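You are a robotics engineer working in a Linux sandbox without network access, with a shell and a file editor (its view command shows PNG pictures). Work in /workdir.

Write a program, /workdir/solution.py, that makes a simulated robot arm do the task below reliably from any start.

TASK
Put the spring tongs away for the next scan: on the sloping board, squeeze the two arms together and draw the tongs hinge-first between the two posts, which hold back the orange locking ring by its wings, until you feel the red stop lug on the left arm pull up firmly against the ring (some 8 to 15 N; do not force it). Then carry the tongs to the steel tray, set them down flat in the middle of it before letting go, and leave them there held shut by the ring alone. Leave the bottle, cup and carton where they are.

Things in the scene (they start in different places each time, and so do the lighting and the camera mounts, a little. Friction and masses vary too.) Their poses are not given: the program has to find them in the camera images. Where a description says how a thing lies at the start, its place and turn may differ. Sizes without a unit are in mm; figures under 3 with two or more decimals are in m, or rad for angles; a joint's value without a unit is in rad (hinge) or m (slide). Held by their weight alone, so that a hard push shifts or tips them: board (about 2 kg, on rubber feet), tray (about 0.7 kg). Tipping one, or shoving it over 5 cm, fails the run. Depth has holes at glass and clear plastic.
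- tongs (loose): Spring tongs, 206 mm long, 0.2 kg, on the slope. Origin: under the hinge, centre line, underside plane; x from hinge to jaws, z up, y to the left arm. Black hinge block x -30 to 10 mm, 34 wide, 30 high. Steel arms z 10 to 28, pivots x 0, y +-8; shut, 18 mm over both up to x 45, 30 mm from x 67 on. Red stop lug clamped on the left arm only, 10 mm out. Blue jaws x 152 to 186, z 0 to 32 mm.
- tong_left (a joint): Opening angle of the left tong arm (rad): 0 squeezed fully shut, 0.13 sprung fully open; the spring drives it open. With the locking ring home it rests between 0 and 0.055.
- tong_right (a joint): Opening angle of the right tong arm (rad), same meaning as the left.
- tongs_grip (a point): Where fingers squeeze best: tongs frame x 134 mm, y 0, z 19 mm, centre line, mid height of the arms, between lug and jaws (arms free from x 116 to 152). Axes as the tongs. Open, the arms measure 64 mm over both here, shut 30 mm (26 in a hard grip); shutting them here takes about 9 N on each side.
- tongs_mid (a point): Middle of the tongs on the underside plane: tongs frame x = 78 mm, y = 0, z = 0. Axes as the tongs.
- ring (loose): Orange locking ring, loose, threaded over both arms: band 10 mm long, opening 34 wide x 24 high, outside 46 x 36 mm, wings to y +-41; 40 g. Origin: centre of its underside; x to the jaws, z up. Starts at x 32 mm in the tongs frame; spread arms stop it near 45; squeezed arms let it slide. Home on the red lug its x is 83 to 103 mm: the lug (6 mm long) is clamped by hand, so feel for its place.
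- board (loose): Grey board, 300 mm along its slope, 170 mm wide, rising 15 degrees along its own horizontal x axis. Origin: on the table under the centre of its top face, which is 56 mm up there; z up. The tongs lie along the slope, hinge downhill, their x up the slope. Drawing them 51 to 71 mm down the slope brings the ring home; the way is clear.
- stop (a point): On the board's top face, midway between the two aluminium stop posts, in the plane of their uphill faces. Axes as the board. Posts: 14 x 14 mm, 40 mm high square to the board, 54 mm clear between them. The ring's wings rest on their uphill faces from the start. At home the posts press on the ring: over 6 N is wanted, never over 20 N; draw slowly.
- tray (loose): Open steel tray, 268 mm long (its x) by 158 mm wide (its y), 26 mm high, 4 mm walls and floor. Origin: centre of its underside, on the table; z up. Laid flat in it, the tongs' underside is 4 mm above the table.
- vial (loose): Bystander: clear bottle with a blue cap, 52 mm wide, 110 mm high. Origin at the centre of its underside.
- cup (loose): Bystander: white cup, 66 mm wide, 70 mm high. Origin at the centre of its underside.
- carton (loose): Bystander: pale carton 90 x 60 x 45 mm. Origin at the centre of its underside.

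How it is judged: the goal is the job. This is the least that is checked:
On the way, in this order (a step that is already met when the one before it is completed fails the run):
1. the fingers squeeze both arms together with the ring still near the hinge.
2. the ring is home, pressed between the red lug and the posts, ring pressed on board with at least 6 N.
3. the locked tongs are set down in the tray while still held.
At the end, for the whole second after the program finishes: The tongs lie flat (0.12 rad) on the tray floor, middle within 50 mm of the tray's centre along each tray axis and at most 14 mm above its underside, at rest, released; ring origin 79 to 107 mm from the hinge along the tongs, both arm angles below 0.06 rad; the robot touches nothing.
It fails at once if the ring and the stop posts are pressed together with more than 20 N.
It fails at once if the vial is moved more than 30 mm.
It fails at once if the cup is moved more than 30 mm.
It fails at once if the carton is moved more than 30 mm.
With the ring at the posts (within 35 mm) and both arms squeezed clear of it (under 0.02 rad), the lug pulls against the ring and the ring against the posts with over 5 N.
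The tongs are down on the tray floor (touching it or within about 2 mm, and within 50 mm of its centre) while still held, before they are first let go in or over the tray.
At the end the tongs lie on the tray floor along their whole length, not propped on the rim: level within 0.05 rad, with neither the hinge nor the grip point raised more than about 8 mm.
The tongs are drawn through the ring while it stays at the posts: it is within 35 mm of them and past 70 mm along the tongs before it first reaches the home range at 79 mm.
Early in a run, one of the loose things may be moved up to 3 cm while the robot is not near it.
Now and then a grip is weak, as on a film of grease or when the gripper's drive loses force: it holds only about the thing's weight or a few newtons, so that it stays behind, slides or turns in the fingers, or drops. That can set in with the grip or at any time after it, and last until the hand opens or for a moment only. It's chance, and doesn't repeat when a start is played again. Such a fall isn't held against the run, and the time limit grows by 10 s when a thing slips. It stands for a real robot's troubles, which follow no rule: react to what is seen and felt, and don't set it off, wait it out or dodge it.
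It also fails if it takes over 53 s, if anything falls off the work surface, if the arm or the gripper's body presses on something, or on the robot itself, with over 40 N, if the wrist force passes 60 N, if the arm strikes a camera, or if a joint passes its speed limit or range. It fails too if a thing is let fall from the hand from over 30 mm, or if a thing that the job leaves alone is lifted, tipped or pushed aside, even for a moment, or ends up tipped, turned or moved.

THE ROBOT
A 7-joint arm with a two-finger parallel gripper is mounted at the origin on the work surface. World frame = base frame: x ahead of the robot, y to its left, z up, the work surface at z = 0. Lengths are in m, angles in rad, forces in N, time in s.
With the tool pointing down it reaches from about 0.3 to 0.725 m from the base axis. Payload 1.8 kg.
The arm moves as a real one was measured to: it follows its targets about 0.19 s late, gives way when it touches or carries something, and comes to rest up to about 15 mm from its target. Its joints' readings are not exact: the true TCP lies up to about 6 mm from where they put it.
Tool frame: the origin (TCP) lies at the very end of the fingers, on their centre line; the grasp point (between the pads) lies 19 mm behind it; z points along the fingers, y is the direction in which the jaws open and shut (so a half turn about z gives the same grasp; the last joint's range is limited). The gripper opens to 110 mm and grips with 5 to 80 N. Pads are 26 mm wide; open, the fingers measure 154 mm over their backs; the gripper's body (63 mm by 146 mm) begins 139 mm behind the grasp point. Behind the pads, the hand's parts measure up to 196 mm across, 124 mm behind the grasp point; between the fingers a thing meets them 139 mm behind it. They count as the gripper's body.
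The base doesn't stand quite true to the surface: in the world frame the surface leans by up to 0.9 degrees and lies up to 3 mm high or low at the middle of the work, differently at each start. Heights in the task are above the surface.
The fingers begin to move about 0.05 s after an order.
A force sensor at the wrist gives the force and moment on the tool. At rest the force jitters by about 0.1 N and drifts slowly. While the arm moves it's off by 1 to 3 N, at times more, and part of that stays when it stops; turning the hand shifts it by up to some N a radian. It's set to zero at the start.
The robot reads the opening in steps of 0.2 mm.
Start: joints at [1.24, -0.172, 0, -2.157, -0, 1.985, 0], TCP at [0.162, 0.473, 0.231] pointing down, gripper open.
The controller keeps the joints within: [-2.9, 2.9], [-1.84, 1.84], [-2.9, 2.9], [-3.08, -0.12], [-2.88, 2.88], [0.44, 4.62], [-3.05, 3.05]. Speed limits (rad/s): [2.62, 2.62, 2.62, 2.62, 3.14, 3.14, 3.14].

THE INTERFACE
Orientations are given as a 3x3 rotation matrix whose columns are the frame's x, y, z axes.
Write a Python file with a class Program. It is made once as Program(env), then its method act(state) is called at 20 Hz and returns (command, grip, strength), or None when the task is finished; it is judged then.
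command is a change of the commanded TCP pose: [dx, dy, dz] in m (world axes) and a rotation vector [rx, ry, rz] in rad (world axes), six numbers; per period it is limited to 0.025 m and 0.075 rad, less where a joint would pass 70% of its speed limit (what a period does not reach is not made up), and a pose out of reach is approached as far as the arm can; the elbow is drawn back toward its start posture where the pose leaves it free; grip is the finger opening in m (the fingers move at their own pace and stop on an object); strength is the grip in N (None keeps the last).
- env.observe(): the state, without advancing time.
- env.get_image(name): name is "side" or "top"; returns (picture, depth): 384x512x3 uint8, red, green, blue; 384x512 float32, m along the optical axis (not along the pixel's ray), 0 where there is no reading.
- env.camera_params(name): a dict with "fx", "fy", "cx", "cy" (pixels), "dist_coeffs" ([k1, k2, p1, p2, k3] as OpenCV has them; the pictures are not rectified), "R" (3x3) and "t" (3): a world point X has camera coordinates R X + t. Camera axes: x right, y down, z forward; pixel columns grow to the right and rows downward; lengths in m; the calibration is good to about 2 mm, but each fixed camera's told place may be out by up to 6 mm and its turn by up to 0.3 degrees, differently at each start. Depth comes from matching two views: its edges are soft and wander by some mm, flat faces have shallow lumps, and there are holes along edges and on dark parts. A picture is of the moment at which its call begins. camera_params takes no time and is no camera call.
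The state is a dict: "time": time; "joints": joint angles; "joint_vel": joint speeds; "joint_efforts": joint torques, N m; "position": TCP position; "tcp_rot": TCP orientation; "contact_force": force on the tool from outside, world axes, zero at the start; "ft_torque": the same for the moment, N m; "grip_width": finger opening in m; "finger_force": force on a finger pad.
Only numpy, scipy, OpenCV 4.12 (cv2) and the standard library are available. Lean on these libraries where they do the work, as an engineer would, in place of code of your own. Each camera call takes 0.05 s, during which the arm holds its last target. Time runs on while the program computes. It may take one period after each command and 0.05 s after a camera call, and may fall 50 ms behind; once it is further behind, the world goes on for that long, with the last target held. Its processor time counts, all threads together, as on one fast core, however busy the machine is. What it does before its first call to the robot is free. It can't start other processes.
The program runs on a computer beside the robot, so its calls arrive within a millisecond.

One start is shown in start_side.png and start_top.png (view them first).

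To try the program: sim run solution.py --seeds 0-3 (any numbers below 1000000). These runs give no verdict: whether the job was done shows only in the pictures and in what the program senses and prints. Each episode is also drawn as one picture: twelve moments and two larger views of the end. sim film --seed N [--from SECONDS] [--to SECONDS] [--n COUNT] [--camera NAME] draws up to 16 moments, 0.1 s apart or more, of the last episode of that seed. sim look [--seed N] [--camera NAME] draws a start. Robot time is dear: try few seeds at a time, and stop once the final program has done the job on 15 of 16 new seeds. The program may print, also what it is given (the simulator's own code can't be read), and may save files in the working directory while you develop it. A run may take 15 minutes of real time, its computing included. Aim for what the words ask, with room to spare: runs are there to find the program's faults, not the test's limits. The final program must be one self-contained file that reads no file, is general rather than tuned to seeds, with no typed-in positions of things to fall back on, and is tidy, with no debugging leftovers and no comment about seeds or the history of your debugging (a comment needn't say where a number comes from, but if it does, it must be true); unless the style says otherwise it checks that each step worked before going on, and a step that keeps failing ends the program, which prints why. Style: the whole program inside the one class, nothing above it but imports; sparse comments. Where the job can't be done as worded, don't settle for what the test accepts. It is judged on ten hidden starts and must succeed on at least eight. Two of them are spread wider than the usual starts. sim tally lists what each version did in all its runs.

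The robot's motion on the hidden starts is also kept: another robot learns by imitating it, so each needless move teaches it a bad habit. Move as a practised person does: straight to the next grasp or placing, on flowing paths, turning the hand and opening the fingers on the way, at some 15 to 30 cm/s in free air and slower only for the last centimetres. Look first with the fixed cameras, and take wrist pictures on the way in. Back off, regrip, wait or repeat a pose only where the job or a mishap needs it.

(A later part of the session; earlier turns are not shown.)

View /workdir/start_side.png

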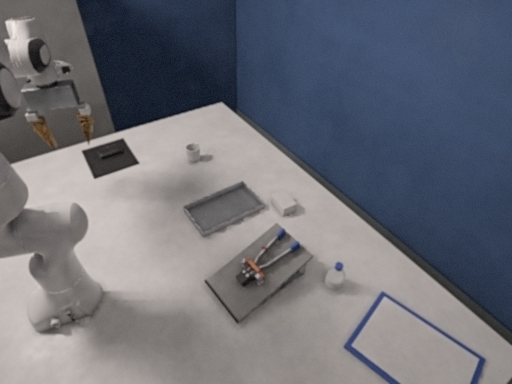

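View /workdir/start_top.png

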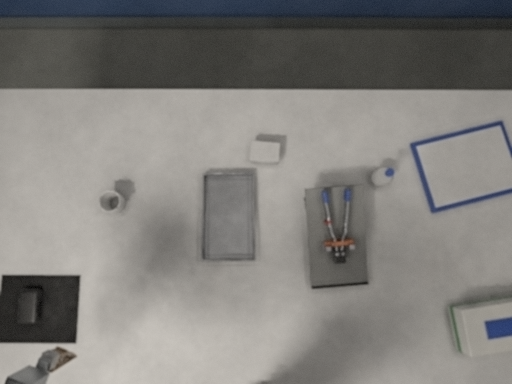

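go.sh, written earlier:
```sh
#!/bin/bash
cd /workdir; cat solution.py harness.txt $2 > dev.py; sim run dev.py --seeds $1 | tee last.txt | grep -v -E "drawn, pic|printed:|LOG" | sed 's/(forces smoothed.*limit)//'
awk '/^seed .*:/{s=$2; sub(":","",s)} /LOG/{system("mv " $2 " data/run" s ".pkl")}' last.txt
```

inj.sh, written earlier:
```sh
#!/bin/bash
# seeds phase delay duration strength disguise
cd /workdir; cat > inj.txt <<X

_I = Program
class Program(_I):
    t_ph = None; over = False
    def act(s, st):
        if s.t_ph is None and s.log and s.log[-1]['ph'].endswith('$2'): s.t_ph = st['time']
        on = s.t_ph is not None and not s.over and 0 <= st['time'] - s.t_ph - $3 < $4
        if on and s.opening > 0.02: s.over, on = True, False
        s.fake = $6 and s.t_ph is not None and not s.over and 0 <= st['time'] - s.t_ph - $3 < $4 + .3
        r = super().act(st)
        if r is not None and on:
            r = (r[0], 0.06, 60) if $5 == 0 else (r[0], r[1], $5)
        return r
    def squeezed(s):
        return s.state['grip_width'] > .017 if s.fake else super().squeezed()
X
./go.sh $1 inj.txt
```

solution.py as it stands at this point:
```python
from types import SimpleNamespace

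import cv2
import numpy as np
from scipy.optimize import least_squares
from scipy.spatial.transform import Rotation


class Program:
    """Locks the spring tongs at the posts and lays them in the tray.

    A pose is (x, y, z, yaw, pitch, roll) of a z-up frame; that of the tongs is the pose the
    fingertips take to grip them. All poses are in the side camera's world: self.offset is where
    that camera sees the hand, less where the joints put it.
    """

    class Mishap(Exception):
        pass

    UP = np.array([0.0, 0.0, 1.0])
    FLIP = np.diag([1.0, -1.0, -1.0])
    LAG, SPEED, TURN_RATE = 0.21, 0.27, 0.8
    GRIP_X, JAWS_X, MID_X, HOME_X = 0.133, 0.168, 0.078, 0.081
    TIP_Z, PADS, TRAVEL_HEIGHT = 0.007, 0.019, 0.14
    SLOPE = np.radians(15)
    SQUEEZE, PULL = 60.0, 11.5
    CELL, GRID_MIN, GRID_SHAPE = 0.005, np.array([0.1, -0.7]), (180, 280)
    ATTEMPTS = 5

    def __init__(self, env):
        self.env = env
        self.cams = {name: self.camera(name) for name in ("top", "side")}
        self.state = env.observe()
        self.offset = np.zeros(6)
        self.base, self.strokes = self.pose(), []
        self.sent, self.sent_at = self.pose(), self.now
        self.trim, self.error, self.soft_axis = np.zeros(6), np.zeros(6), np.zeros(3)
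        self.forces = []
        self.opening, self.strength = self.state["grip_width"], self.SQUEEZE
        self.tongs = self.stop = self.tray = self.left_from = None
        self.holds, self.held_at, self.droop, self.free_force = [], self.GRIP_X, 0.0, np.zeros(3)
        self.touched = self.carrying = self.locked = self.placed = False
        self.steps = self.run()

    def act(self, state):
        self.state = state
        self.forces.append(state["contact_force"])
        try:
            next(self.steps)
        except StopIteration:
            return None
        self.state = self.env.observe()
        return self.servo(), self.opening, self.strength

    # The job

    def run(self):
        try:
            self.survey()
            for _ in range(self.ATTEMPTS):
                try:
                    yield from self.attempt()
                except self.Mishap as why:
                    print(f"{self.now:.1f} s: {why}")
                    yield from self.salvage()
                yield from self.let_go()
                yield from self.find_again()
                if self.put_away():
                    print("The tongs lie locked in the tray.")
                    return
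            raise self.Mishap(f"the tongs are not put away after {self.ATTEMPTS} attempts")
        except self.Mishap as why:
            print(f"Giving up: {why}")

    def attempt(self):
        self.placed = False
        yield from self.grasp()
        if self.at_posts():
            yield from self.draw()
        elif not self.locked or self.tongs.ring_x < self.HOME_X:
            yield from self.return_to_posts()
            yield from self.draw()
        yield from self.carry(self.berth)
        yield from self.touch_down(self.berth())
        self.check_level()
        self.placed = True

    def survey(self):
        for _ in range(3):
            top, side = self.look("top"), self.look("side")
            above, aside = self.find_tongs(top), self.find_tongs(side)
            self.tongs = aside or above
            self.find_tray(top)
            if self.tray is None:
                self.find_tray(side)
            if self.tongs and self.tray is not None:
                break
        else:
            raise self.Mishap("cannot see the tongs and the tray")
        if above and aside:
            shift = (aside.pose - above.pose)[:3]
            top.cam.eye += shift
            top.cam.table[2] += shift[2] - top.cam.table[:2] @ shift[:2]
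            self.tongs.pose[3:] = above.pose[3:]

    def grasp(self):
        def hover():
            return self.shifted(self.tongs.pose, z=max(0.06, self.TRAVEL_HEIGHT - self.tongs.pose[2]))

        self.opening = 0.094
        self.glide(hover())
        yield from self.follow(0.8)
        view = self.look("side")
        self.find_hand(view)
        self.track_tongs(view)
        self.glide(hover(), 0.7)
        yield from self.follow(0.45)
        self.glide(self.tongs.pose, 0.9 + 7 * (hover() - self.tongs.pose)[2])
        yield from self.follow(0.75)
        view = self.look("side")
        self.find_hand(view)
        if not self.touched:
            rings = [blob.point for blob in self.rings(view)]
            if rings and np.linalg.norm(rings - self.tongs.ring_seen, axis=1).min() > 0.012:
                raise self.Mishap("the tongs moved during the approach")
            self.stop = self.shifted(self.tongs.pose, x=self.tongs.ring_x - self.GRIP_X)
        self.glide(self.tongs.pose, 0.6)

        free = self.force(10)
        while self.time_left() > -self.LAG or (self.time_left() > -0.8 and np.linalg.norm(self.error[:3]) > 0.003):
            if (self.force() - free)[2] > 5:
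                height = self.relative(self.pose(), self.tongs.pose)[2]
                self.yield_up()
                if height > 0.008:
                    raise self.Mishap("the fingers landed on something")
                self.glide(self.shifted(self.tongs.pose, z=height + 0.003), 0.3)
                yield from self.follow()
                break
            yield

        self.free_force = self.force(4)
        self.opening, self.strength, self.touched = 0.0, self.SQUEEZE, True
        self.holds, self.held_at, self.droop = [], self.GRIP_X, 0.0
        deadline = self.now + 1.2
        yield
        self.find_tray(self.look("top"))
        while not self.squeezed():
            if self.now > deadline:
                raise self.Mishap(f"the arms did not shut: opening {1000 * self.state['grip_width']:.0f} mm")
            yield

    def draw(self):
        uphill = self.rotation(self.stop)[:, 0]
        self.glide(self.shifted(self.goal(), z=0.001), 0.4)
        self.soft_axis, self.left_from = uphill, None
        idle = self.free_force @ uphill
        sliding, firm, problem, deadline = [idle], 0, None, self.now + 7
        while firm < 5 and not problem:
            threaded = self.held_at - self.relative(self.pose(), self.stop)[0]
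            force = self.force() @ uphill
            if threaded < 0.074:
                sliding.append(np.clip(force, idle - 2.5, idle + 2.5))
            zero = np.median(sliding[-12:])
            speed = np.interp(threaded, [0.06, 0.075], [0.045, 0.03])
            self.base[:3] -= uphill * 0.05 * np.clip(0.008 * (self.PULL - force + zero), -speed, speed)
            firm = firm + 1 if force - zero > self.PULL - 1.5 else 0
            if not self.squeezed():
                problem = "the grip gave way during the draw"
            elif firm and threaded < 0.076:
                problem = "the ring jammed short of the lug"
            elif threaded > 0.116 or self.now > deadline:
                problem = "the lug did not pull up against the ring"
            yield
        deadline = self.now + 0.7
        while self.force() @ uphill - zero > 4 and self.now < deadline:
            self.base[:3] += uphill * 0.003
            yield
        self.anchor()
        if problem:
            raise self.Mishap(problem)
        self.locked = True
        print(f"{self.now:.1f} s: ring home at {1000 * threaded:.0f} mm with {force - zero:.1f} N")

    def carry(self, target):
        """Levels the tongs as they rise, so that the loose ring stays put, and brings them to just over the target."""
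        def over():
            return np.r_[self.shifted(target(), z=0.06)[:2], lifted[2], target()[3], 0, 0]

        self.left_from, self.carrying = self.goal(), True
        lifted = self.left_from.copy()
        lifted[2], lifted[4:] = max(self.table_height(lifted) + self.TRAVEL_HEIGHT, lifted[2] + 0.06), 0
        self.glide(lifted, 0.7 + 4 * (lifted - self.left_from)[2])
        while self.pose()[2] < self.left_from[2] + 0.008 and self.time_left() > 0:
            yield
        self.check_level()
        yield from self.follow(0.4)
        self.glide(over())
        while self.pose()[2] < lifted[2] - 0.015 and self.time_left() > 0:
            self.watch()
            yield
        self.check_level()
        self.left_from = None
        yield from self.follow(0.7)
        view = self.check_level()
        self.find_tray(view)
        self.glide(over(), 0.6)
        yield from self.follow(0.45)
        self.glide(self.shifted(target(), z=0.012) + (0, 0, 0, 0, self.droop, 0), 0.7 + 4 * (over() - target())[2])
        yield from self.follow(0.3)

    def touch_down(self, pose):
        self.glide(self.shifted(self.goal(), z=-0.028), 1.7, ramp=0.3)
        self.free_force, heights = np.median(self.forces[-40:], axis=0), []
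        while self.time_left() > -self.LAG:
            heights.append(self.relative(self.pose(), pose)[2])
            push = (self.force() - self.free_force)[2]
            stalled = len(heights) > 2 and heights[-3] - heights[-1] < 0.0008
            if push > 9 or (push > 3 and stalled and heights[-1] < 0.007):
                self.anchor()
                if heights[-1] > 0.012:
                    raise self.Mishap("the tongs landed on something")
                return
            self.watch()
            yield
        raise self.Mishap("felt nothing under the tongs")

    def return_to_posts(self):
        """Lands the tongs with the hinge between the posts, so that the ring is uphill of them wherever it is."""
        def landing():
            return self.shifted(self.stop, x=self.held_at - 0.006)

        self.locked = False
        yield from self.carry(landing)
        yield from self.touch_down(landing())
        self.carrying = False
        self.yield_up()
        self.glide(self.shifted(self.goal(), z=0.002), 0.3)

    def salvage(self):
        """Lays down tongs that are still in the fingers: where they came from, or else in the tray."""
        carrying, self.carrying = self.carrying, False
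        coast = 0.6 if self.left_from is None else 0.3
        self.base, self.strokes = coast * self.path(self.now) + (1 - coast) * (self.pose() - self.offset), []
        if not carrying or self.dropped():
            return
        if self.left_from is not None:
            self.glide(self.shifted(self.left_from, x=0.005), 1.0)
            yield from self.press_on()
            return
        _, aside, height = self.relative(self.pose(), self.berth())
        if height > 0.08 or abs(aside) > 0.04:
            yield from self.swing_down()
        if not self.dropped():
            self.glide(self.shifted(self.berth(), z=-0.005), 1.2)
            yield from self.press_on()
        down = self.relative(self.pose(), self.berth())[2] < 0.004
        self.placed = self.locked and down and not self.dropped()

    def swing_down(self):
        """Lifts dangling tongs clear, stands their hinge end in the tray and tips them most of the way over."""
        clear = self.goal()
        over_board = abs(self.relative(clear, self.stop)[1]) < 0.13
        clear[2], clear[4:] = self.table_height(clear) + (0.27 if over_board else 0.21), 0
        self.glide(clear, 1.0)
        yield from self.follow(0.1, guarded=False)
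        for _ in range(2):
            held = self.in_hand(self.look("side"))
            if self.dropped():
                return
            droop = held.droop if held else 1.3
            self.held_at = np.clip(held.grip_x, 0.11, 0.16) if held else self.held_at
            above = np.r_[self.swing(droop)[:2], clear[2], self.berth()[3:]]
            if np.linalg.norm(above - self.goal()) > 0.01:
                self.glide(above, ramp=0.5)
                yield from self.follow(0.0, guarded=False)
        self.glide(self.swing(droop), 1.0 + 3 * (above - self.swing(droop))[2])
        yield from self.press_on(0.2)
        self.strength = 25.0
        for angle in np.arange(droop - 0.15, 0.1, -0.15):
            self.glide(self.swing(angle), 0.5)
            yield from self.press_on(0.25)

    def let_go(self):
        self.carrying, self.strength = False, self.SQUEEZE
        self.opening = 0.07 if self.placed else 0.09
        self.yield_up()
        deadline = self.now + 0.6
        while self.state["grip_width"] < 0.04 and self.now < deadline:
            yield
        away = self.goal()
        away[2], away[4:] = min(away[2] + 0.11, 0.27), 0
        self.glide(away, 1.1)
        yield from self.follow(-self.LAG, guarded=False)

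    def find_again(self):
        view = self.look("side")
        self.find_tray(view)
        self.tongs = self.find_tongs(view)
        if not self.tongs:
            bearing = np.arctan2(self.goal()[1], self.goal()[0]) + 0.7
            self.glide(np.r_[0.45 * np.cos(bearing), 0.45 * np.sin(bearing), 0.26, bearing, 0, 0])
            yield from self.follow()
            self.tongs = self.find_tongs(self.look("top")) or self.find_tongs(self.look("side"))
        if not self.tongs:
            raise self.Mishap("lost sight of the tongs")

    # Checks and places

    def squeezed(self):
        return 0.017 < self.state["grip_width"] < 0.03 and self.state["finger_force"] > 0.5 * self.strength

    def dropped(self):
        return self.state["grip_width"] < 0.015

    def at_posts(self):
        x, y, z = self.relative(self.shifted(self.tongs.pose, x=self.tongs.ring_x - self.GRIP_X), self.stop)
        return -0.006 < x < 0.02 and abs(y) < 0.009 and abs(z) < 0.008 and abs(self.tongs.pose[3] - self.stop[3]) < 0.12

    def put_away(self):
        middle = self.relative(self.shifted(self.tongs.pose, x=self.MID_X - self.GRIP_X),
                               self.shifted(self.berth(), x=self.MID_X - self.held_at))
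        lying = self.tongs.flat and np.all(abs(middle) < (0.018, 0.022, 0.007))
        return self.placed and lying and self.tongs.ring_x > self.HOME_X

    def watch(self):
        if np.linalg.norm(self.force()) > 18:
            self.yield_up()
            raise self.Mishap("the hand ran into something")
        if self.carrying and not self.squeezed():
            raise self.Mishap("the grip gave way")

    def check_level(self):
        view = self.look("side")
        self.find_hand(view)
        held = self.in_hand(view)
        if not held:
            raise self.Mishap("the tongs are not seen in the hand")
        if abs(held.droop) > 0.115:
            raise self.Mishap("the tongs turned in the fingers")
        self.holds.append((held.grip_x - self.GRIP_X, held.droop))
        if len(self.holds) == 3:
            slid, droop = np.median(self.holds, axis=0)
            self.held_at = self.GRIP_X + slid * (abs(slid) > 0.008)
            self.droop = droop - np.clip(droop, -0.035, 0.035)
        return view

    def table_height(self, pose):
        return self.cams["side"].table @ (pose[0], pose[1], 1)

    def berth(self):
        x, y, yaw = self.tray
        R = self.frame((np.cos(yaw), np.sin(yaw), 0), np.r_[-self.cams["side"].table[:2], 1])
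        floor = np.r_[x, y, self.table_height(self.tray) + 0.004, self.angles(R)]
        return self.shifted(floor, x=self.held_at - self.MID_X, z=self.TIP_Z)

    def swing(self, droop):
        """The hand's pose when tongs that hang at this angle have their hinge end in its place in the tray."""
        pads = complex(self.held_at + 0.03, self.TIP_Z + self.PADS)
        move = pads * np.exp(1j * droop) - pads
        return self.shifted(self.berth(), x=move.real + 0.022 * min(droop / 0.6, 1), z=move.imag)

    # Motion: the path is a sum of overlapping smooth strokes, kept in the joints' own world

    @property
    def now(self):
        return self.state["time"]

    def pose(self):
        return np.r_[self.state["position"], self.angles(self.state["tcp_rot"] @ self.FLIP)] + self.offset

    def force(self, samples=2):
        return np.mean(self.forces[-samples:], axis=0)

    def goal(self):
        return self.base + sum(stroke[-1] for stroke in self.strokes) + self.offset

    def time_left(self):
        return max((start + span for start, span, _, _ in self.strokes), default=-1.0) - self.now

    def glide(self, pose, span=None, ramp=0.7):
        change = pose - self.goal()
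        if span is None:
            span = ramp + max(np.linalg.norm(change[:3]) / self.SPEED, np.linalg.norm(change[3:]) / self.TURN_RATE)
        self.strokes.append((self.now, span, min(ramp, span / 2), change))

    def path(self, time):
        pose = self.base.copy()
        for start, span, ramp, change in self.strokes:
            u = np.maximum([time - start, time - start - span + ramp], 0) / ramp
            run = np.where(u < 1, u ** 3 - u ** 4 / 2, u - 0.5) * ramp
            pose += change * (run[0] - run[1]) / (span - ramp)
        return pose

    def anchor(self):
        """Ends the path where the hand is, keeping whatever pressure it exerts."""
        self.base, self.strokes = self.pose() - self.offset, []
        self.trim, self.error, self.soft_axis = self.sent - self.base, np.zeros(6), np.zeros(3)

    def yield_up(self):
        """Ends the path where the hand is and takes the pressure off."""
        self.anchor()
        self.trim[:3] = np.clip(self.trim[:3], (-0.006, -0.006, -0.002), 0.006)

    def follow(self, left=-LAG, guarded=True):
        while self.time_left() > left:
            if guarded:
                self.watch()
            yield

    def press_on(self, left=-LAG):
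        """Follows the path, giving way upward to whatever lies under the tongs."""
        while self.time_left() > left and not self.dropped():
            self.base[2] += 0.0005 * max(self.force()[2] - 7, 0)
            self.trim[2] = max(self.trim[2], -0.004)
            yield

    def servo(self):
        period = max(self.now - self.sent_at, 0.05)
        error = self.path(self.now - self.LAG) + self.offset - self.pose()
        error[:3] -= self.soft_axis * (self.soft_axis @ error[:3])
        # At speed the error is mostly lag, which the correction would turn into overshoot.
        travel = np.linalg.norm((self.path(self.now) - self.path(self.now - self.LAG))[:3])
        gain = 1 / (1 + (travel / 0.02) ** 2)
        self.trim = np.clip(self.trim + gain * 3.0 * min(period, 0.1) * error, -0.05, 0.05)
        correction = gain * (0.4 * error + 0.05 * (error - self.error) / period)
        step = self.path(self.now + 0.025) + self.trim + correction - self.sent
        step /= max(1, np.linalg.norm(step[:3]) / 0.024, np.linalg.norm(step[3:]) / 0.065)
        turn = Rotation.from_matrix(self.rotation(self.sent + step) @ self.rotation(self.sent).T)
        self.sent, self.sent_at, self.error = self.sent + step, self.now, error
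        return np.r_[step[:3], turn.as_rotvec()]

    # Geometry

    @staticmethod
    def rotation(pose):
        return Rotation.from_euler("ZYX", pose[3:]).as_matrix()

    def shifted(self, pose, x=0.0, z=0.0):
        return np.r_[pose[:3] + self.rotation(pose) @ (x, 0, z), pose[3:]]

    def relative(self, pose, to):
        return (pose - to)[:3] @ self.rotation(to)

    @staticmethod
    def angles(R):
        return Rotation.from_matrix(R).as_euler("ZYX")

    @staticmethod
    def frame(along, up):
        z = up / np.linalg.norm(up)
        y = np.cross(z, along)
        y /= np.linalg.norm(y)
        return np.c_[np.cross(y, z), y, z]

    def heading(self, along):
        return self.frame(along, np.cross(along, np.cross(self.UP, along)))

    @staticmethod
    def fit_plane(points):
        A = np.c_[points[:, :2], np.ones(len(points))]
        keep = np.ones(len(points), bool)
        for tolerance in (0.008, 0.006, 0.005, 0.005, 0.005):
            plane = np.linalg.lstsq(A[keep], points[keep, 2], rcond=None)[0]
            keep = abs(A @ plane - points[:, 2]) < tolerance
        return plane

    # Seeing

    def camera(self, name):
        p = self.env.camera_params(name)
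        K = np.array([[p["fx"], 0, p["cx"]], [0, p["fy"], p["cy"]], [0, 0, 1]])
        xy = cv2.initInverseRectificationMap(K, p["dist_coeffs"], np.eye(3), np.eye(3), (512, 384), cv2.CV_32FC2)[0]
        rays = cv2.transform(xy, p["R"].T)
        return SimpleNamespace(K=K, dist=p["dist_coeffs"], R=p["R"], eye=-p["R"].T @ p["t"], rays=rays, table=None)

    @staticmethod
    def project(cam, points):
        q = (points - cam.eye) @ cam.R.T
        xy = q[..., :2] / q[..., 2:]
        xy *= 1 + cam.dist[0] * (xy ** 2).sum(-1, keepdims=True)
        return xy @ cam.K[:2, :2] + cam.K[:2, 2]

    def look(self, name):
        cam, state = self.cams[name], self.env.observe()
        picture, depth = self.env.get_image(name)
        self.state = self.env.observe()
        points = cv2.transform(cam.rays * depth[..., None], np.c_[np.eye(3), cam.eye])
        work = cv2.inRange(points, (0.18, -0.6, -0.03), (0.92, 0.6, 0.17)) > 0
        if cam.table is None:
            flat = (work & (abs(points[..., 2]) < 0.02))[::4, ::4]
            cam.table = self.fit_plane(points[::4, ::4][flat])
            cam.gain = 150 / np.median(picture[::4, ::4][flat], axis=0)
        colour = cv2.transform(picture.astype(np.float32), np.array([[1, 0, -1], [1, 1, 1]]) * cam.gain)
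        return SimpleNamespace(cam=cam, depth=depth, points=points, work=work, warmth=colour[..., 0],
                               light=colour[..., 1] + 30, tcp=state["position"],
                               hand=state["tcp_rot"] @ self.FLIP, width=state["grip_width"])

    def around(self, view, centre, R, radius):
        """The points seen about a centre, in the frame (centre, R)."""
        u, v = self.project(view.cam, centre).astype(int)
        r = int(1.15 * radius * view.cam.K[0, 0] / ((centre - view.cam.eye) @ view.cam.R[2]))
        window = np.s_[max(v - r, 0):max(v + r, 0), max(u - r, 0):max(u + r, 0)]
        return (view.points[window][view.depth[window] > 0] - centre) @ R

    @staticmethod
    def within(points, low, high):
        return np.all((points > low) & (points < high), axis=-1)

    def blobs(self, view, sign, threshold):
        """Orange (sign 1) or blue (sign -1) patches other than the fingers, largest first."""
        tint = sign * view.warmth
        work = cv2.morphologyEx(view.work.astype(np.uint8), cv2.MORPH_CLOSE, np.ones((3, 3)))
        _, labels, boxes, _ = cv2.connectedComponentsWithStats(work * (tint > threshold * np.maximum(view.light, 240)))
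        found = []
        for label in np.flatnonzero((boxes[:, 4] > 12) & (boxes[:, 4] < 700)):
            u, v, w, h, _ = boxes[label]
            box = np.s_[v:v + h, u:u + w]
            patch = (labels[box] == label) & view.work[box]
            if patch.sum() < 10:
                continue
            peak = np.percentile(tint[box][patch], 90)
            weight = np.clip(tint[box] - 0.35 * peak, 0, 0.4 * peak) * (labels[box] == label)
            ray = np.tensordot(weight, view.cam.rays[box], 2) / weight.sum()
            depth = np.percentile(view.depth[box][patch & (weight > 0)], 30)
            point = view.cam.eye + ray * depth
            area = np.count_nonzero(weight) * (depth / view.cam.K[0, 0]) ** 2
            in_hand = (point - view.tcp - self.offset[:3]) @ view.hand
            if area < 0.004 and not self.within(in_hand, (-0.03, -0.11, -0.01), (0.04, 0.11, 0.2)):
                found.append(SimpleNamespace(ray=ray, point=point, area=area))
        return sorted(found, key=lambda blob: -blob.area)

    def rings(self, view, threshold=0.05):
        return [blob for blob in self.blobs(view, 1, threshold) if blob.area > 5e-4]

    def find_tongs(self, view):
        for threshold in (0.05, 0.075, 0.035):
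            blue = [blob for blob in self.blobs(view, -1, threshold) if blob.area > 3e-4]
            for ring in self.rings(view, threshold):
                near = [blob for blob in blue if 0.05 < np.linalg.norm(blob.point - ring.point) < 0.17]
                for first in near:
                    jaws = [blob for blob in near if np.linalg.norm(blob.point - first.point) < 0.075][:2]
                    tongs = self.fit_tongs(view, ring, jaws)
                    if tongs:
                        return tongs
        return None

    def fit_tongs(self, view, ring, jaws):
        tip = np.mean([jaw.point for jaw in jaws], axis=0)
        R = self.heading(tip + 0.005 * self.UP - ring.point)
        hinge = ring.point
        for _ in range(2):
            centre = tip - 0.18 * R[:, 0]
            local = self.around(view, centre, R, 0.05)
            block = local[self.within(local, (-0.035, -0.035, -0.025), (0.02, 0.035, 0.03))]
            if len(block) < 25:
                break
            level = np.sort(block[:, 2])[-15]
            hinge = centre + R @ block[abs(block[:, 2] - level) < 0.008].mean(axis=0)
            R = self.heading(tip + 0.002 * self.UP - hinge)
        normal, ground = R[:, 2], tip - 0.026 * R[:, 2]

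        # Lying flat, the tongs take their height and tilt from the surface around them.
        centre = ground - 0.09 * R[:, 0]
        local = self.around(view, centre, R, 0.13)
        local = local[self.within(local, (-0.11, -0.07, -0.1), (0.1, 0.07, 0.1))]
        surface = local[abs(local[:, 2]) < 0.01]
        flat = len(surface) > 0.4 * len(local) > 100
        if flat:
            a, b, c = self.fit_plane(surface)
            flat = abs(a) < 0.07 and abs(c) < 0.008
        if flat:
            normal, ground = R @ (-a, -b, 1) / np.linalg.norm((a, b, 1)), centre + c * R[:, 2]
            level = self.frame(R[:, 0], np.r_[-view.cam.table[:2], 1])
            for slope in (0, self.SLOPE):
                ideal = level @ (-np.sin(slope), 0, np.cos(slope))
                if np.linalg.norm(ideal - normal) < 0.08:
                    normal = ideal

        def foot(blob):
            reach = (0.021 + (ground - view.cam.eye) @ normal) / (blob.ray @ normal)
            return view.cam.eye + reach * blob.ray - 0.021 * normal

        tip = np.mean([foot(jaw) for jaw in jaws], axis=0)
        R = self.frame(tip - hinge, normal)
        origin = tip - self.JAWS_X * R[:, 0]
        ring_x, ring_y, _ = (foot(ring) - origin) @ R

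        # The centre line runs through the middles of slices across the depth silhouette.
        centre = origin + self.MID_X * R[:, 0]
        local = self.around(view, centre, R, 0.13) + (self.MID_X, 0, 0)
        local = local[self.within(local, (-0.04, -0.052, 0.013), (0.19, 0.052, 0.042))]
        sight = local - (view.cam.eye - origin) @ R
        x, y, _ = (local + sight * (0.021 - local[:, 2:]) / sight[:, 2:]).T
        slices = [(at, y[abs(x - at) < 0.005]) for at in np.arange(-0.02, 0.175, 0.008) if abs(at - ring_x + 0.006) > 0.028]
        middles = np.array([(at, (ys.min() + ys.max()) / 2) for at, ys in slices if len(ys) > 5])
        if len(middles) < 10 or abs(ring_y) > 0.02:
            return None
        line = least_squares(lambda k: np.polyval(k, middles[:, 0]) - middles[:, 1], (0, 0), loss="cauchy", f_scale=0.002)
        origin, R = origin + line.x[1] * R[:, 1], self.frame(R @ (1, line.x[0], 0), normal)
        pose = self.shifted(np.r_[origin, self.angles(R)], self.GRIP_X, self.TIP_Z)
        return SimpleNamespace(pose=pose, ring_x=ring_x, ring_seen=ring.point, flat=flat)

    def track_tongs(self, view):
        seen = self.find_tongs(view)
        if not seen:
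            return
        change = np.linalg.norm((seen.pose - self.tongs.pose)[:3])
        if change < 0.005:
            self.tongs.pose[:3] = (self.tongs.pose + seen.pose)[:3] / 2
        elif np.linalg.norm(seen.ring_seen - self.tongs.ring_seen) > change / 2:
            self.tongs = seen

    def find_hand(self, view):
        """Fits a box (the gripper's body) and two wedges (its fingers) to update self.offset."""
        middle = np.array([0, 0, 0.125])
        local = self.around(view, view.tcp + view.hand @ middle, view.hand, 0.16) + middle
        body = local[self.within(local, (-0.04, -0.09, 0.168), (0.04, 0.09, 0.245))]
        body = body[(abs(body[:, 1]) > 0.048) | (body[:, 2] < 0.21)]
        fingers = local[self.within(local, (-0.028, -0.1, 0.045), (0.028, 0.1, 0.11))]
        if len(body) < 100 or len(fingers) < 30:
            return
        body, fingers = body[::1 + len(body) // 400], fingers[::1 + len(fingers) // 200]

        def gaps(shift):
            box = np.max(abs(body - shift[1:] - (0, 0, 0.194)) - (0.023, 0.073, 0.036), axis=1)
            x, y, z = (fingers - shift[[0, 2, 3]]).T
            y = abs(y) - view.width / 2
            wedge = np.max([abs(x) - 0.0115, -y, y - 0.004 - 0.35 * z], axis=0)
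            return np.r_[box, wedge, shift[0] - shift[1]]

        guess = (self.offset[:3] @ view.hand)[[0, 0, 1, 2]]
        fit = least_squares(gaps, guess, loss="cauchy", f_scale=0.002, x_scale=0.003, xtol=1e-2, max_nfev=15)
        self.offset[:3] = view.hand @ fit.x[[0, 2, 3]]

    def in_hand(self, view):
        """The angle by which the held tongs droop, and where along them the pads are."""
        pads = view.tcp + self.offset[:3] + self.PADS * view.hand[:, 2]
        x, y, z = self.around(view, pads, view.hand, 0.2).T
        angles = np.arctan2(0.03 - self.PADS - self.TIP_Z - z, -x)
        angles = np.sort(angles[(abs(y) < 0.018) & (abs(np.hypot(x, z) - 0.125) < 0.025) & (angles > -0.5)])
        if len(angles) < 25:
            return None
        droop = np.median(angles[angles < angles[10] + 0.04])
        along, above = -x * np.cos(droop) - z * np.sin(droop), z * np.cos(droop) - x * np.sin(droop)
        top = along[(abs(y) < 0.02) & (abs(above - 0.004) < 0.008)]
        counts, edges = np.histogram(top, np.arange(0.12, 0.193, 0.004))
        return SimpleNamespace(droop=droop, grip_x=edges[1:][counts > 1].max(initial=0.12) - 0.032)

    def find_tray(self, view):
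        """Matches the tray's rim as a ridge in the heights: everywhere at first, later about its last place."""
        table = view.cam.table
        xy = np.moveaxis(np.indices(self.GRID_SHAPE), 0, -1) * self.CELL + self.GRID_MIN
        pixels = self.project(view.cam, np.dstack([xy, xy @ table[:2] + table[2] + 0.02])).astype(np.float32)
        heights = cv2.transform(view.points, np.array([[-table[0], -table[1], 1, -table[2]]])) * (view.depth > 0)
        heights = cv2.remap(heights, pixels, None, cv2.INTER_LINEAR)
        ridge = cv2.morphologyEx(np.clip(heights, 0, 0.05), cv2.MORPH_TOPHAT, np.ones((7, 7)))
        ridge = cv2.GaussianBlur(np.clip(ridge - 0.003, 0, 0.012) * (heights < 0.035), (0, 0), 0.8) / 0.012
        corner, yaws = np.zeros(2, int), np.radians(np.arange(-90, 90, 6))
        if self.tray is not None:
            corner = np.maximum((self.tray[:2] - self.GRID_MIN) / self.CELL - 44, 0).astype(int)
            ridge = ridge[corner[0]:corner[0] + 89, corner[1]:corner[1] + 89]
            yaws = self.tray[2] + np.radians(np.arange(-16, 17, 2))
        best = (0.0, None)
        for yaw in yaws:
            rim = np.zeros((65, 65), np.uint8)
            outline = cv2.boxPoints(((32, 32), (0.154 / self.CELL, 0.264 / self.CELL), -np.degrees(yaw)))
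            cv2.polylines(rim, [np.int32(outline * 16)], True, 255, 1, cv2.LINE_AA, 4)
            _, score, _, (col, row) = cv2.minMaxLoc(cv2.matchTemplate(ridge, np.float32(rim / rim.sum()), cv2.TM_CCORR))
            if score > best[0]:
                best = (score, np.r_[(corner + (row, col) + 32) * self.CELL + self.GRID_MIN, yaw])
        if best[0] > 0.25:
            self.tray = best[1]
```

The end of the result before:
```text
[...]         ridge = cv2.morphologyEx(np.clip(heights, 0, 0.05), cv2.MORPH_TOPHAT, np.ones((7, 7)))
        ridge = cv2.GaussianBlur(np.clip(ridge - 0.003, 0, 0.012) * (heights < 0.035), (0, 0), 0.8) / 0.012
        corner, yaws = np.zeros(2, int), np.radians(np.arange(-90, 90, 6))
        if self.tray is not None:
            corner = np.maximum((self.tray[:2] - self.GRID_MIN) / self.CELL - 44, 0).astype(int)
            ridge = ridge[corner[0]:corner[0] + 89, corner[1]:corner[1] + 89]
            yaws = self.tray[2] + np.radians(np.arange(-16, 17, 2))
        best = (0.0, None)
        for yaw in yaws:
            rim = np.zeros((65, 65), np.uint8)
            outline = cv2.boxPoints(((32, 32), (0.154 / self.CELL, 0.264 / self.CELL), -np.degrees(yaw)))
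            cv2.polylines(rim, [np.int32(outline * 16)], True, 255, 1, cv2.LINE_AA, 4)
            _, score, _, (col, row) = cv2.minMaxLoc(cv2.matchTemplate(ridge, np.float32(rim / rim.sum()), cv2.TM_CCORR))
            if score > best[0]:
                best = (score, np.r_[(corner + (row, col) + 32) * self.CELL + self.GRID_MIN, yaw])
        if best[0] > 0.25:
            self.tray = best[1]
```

```bash
cd /workdir; python3 - <<'E'
s=open('solution.py').read()
def rep(a,b):
    global s
    assert s.count(a)==1,a
    s=s.replace(a,b)
rep('''            self.glide(self.shifted(self.left_from, x=0.005), 1.0)
            yield from self.press_on()
            return
''','''            back = self.shifted(self.left_from, x=0.005)
            self.strength = self.PIVOT
            self.glide(np.r_[back[:2], self.goal()[2], back[3:]], 0.6)
            self.glide(back, 0.5 + abs(self.goal()[2] - back[2]) / 0.04, ramp=0.3)
            while self.time_left() > -self.LAG and self.force()[2] < 4:
                yield
            return
''')
rep("self.strength = 25.0","self.strength = self.PIVOT")
rep("SQUEEZE, PULL = 60.0, 11.5","SQUEEZE, PIVOT, PULL = 60.0, 25.0, 11.5")
rep("lying = self.tongs.flat and np.all(abs(middle) < (0.018, 0.022, 0.007))","lying = np.all(abs(middle) < (0.018, 0.022, 0.007)) and abs(self.tongs.pose[4] - self.berth()[4]) < 0.06")
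rep(", ring_seen=ring.point, flat=flat)",", ring_seen=ring.point)")
rep('''                    return
            raise self.Mishap(f"the tongs are not''','''                    return
                if self.placed and self.now > self.LAST_REDO:
                    raise self.Mishap("the tongs are in the tray but do not look right, and time is too short to redo it")
            raise self.Mishap(f"the tongs are not''')
rep("the tongs are in the tray but do not look right, and time is too short to redo it","the tongs do not look right in the tray, and there is no time to redo it")
rep("ATTEMPTS = 5","ATTEMPTS, LAST_REDO = 5, 38.0")
rep('''        slices = [(at, y[abs(x - at) < 0.005]) for at in np.arange(-0.02, 0.175, 0.008) if abs(at - ring_x + 0.006) > 0.028]
''','''        stations = np.arange(-0.02, 0.175, 0.008)
        slices = [(at, y[abs(x - at) < 0.005]) for at in stations if abs(at - ring_x + 0.006) > 0.028]
''')
rep('''        line = least_squares(lambda k: np.polyval(k, middles[:, 0]) - middles[:, 1], (0, 0), loss="cauchy", f_scale=0.002)
        origin, R = origin + line.x[1] * R[:, 1], self.frame(R @ (1, line.x[0], 0), normal)
''','''        turn, shift = least_squares(lambda line: np.polyval(line, middles[:, 0]) - middles[:, 1], (0, 0),
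                                    loss="cauchy", f_scale=0.002).x
        origin, R = origin + shift * R[:, 1], self.frame(R @ (1, turn, 0), normal)
''')
rep("            in_hand = (point","            from_hand = (point");rep("self.within(in_hand,","self.within(from_hand,")
s=s.replace("yield_up","ease_off")
rep("yield from self.follow(-self.LAG, guarded=False)","yield from self.follow(guarded=False)")
rep("    def follow(self, left=-LAG, guarded=True):\n",'    def follow(self, left=-LAG, guarded=True):\n        """Runs on until the path has this many seconds left."""\n')
open('solution.py','w').write(s)
E
sed -i 's/s.tongs.flat, //' harness.txt; awk 'length>120{print FNR" "length}' solution.py
cat > mv.txt <<'E'

_M = Program
class Program(_M):
    def survey(s):
        super().survey(); s.tongs.pose[:2] += (.015, -.02); s.tongs.ring_seen[:2] += (.015, -.02)
E
cat > mv2.txt <<'E'

_M = Program
class Program(_M):
    once = True
    def track_tongs(s, v):
        super().track_tongs(v)
        if s.once: s.once = False; s.tongs.pose[:2] += (-.015, .02); s.tongs.ring_seen[:2] += (-.015, .02)
E
./go.sh 30-30 mv.txt; ./go.sh 31-31 mv2.txt; ./inj.sh 32-32 grasp 0 99 5 False;  ./inj.sh 33-33 carry 0.1 99 10 True; ./inj.sh 34-34 carry 0.65 0.4 9 True
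```

```text
seed 30: ran (14.8 s, 0.05 s of it while the program computed)
  peaks : {'wrist_N': 13.33, 'joint_speed': 0.32}
    7.4 s: ring home at 101 mm with 10.9 N
      . 11.80 down [2.1 1.8 2.2] [-0.1  0.7  3.4] 0.050/132 0.020/132 0.007/128
      . 13.40 seen 101.3 [3.  5.4 0.2] [ 1.9  0.  -0. ] [ 0.65  -0.05  -0.209]
    The tongs lie locked in the tray.
1 run
seed 31: ran (19.25 s)
  peaks : {'wrist_N': 13.23, 'joint_speed': 0.38}
    4.3 s: the tongs moved during the approach
      . 5.70 seen 33.9 [ 139.7 -286.6   75.5] [ 11.3 -15.1  -0.1] [ 0.52   0.045 -0.209]
    12.2 s: ring home at 99 mm with 10.5 N
      . 16.25 down [-0.1 -0.5  1.9] [-1.4 -0.3  3.4] 0.021/136 0.014/132 0.009/136
      . 17.85 seen 98.9 [ -3.3 -10.    1.1] [-2.2  0.   0. ] [ 0.52   0.05  -0.175]
    The tongs lie locked in the tray.
1 run
seed 32: ran (16.4 s)
  peaks : {'wrist_N': 12.29, 'joint_speed': 0.35}
    8.6 s: ring home at 84 mm with 10.5 N
      . 13.40 down [ 1.3 -1.8 -3.6] [ 0.1 -0.4  3.5] 0.019/136 -0.011/136 -0.003/136
      . 15.00 seen 88.2 [-1.5 -4.8  1.4] [ 1.9 -0.  -0. ] [0.61  0.245 0.105]
    The tongs lie locked in the tray.
1 run
seed 33: ran (24.95 s, 0.05 s of it while the program computed)
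  peaks : {'wrist_N': 11.96, 'joint_speed': 0.41}
    8.8 s: ring home at 90 mm with 10.4 N
    9.4 s: the tongs turned in the fingers
      . 12.35 seen 88.1 [   7.8 -396.7   62. ] [-11.2 -15.   -0.1] [0.58  0.265 0.035]
    17.3 s: ring home at 91 mm with 10.7 N
      . 21.95 down [ 0.7 -1.9 -2.6] [0.2 0.1 5.1] 0.182/132 0.004/132 0.015/132 0.003/136
      . 23.55 seen 92.2 [-2.9  2.3  0.3] [2.3 0.  0. ] [0.58 0.26 0.  ]
    The tongs lie locked in the tray.
1 run
seed 34: ran (27.7 s, 0.05 s of it while the program computed)
  peaks : {'wrist_N': 12.53, 'joint_speed': 0.35}
    7.8 s: ring home at 103 mm with 10.4 N
    8.7 s: the tongs turned in the fingers
      . 10.75 seen 50.8 [ 31.7 347.9  64.6] [ -4. -15.  -0.] [ 0.54  -0.045  0.244]
      . 16.35 down [-4.2 -1.8  1. ] [-1.4 -0.6  3.8] 0.010/132 0.399/132 0.029/128 0.047/132 0.029/132
    20.5 s: ring home at 104 mm with 10.3 N
      . 24.70 down [-0.1  1.5  1. ] [-2.4 -0.2  5.4] 0.025/128 0.042/132 0.032/132
      . 26.30 seen 102.8 [1.  4.6 0.8] [ 0. -0.  0.] [ 0.54  -0.045  0.244]
    The tongs lie locked in the tray.
1 run
```

```bash
cd /workdir; cat > wk.txt <<'E'

_M = Program
class Program(_M):
    phase = 0
    def act(s, st):
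        r = super().act(st)
        if s.phase == 0 and s.opening == 0: s.phase = 1
        if s.phase == 1 and s.opening > 0: s.phase = 2
        return (r[0], r[1], 5) if s.phase == 1 else r
E
./go.sh 32-32 wk.txt; sim run solution.py --seeds 5000-5007 | grep -v "printed:" | sed 's/(forces smoothed.*limit)//'
```

```text
seed 32: ran (21.15 s)
  peaks : {'wrist_N': 13.69, 'joint_speed': 0.41}
    6.2 s: the arms did not shut: opening 52 mm
      . 7.60 seen 36.8 [ -97.9 -448.1   74.9] [-10.3 -15.   -0.1] [0.61  0.245 0.105]
    13.5 s: ring home at 86 mm with 10.6 N
      . 18.15 down [ 1.8 -1.4 -1.4] [-0.7 -0.7  3.1] 0.013/132 0.002/132 0.001/136
      . 19.75 seen 88.0 [ 1.5 -5.2  0.7] [-0.5  0.   0. ] [0.61  0.245 0.105]
    The tongs lie locked in the tray.
1 run
seed 5000: ran (16.3 s)
  peaks : {'wrist_N': 12.27, 'joint_speed': 0.37}
    8.8 s: ring home at 82 mm with 10.6 N
    The tongs lie locked in the tray.
seed 5001: ran (16.65 s)
  peaks : {'wrist_N': 12.79, 'joint_speed': 0.33}
    9.0 s: ring home at 99 mm with 10.9 N
    The tongs lie locked in the tray.
seed 5002: ran (15.25 s)
  peaks : {'wrist_N': 11.88, 'joint_speed': 0.3}
    7.5 s: ring home at 99 mm with 11.0 N
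    The tongs lie locked in the tray.
seed 5003: ran (14.4 s)
  peaks : {'wrist_N': 12.81, 'joint_speed': 0.33}
    7.3 s: ring home at 83 mm with 10.6 N
    The tongs lie locked in the tray.
seed 5004: ran (15.75 s)
  peaks : {'wrist_N': 12.19, 'joint_speed': 0.31}
    8.7 s: ring home at 101 mm with 10.8 N
    The tongs lie locked in the tray.
seed 5005: ran (16.5 s)
  peaks : {'wrist_N': 13.19, 'joint_speed': 0.32}
    8.8 s: ring home at 88 mm with 11.5 N
    The tongs lie locked in the tray.
seed 5006: ran (15.3 s)
  peaks : {'wrist_N': 13.33, 'joint_speed': 0.34}
    7.6 s: ring home at 100 mm with 10.6 N
    The tongs lie locked in the tray.
seed 5007: ran (16.3 s)
  peaks : {'wrist_N': 11.54, 'joint_speed': 0.33}
    8.8 s: ring home at 97 mm with 10.7 N
    The tongs lie locked in the tray.
seed 5000 drawn, picture: /workdir/pics/film_68_5000.png
seed 5001 drawn, picture: /workdir/pics/film_68_5001.png
seed 5002 drawn, picture: /workdir/pics/film_68_5002.png
seed 5003 drawn, picture: /workdir/pics/film_68_5003.png
seed 5004 drawn, picture: /workdir/pics/film_68_5004.png
seed 5005 drawn, picture: /workdir/pics/film_68_5005.png
seed 5006 drawn, picture: /workdir/pics/film_68_5006.png
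seed 5007 drawn, picture: /workdir/pics/film_68_5007.png
8 run
```

```bash
cd /workdir; sim run solution.py --seeds 5008-5015 | grep -v "printed:" | sed 's/(forces smoothed.*limit)//'; sim tally | tail -3
```

View /workdir/pics/film_68_5000.png

```text
seed 5008: ran (15.55 s)
  peaks : {'wrist_N': 13.04, 'joint_speed': 0.36}
    8.2 s: ring home at 100 mm with 10.2 N
    The tongs lie locked in the tray.
seed 5009: ran (17.0 s)
  peaks : {'wrist_N': 13.0, 'joint_speed': 0.34}
    8.9 s: ring home at 87 mm with 11.1 N
    The tongs lie locked in the tray.
seed 5010: ran (16.15 s)
  peaks : {'wrist_N': 11.84, 'joint_speed': 0.36}
    8.6 s: ring home at 83 mm with 10.6 N
    The tongs lie locked in the tray.
seed 5011: ran (14.85 s)
  peaks : {'wrist_N': 11.83, 'joint_speed': 0.35}
    8.0 s: ring home at 89 mm with 10.3 N
    The tongs lie locked in the tray.
seed 5012: ran (14.5 s)
  peaks : {'wrist_N': 13.14, 'joint_speed': 0.35}
    7.4 s: ring home at 89 mm with 10.6 N
    The tongs lie locked in the tray.
seed 5013: ran (14.5 s)
  peaks : {'wrist_N': 12.35, 'joint_speed': 0.32}
    7.2 s: ring home at 86 mm with 10.7 N
    The tongs lie locked in the tray.
seed 5014: ran (14.6 s)
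  peaks : {'wrist_N': 13.55, 'joint_speed': 0.33}
    7.8 s: ring home at 103 mm with 10.4 N
    The tongs lie locked in the tray.
seed 5015: ran (15.55 s)
  peaks : {'wrist_N': 12.38, 'joint_speed': 0.36}
    8.6 s: ring home at 91 mm with 10.3 N
    The tongs lie locked in the tray.
seed 5008 drawn, picture: /workdir/pics/film_76_5008.png
seed 5009 drawn, picture: /workdir/pics/film_76_5009.png
seed 5010 drawn, picture: /workdir/pics/film_76_5010.png
seed 5011 drawn, picture: /workdir/pics/film_76_5011.png
seed 5012 drawn, picture: /workdir/pics/film_76_5012.png
seed 5013 drawn, picture: /workdir/pics/film_76_5013.png
seed 5014 drawn, picture: /workdir/pics/film_76_5014.png
seed 5015 drawn, picture: /workdir/pics/film_76_5015.png
8 run
version 19, dev.py: 1 runs, on seeds 34; peak wrist force 12 N, highest fall 5 mm, largest shift of a thing to be left alone 0 mm
version 20, dev.py: 1 runs, on seeds 32; peak wrist force 14 N, highest fall 2 mm, largest shift of a thing to be left alone 0 mm
version 21, solution.py as it stands: 16 runs, on seeds 5000-5015; peak wrist force 14 N, highest fall 2 mm, largest shift of a thing to be left alone 0 mm
```

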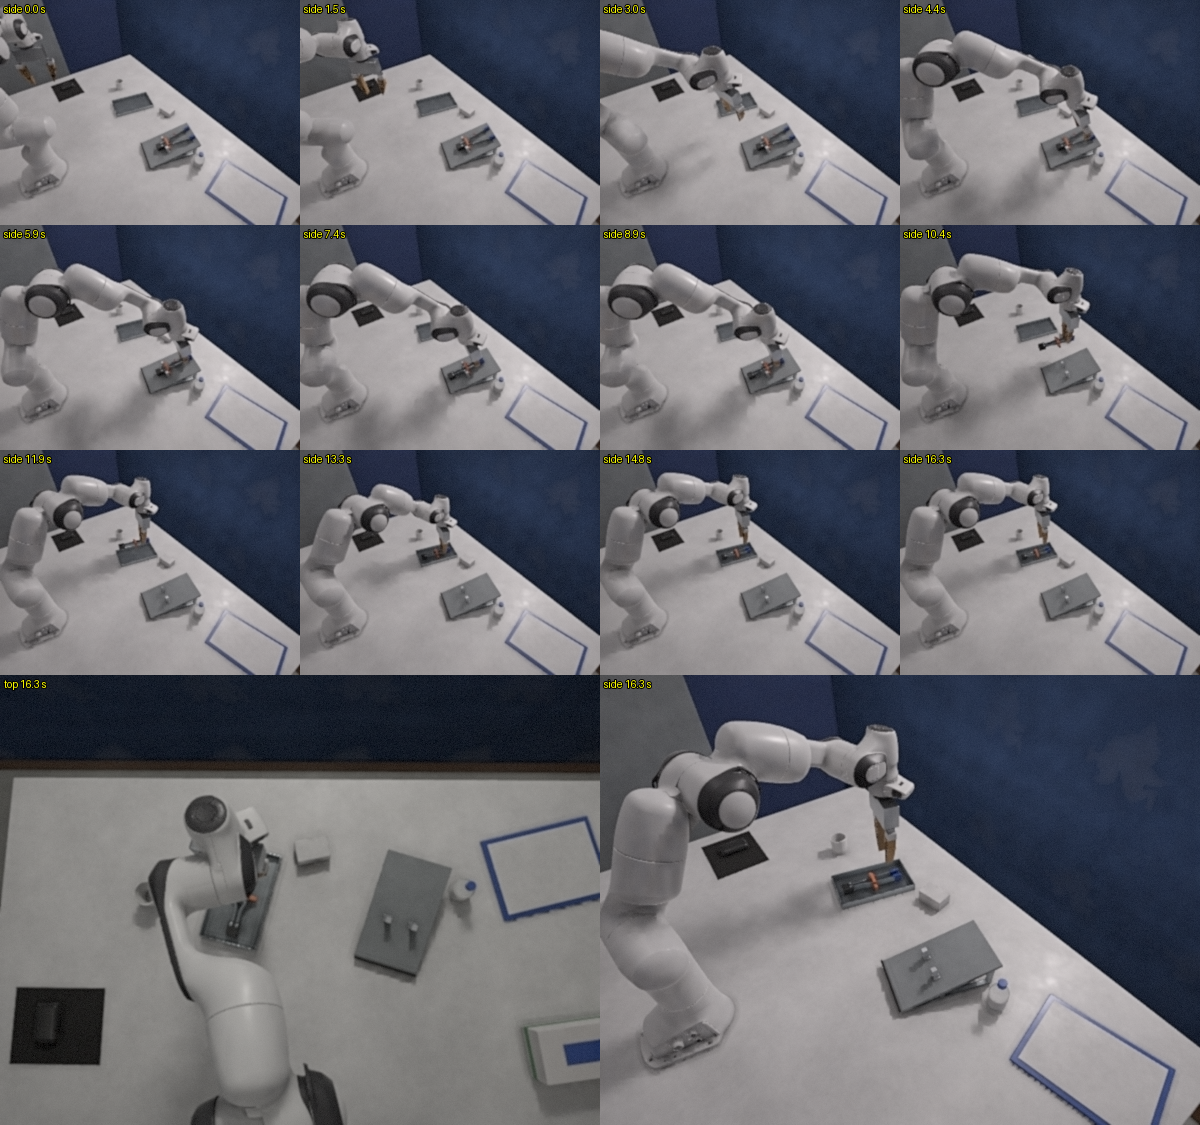

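```bash
cd /workdir; python3 - <<'E'
import cv2,glob,numpy as np
t=[]
for f in sorted(glob.glob('pics/film_*_50??.png'),key=lambda f:f[-8:]):
    I=cv2.imread(f)[675:,600:];c=cv2.resize(I[140:370,170:400],(400,400),interpolation=cv2.INTER_CUBIC);cv2.putText(c,f[-8:-4],(5,390),0,.7,(0,0,255),2);t.append(c)
cv2.imwrite('o.png',np.vstack([np.hstack(t[i:i+4]) for i in range(0,16,4)]))
E
grep -n -E "print|#|open\(" solution.py; mkdir -p dev; mv cap.py v.py v1.py v2.py v3.py per.py t.py ex1.py pl.py pi.py hc.py off*.py idn.py idj.py *.txt *.sh dev.py m_*.png o2.png dev/
```

View /workdir/o.png

```text
55:    # The job
64:                    print(f"{self.now:.1f} s: {why}")
69:                    print("The tongs lie locked in the tray.")
75:            print(f"Giving up: {why}")
184:        print(f"{self.now:.1f} s: ring home at {1000 * threaded:.0f} mm with {force - zero:.1f} N")
313:    # Checks and places
368:    # Motion: the path is a sum of overlapping smooth strokes, kept in the joints' own world
428:        # At speed the error is mostly lag, which the correction would turn into overshoot.
439:    # Geometry
474:    # Seeing
569:        # Lying flat, the tongs take their height and tilt from the surface around them.
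595:        # The centre line runs through the middles of slices across the depth silhouette.
```

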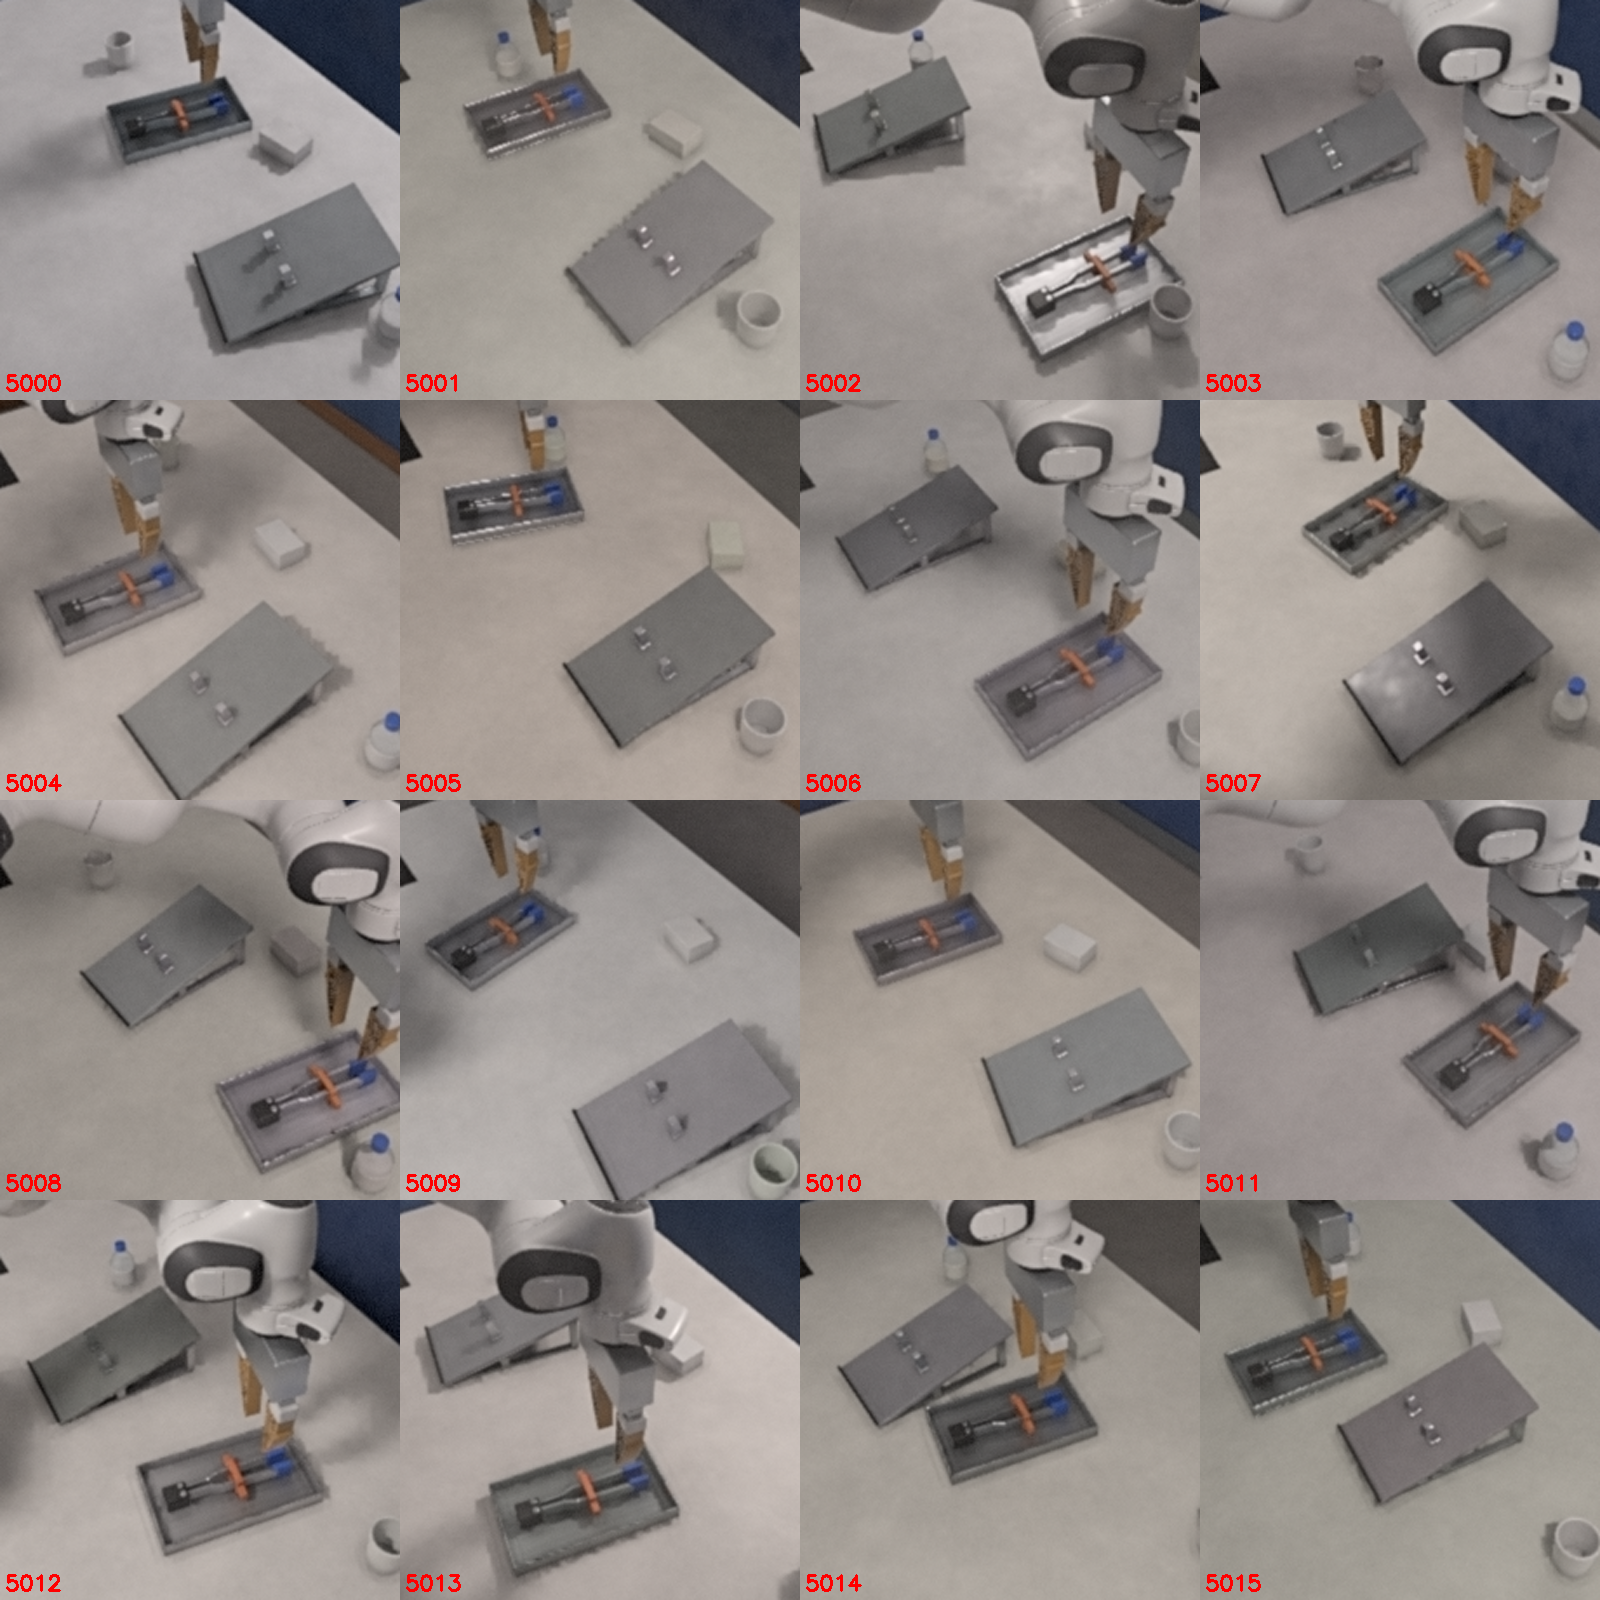

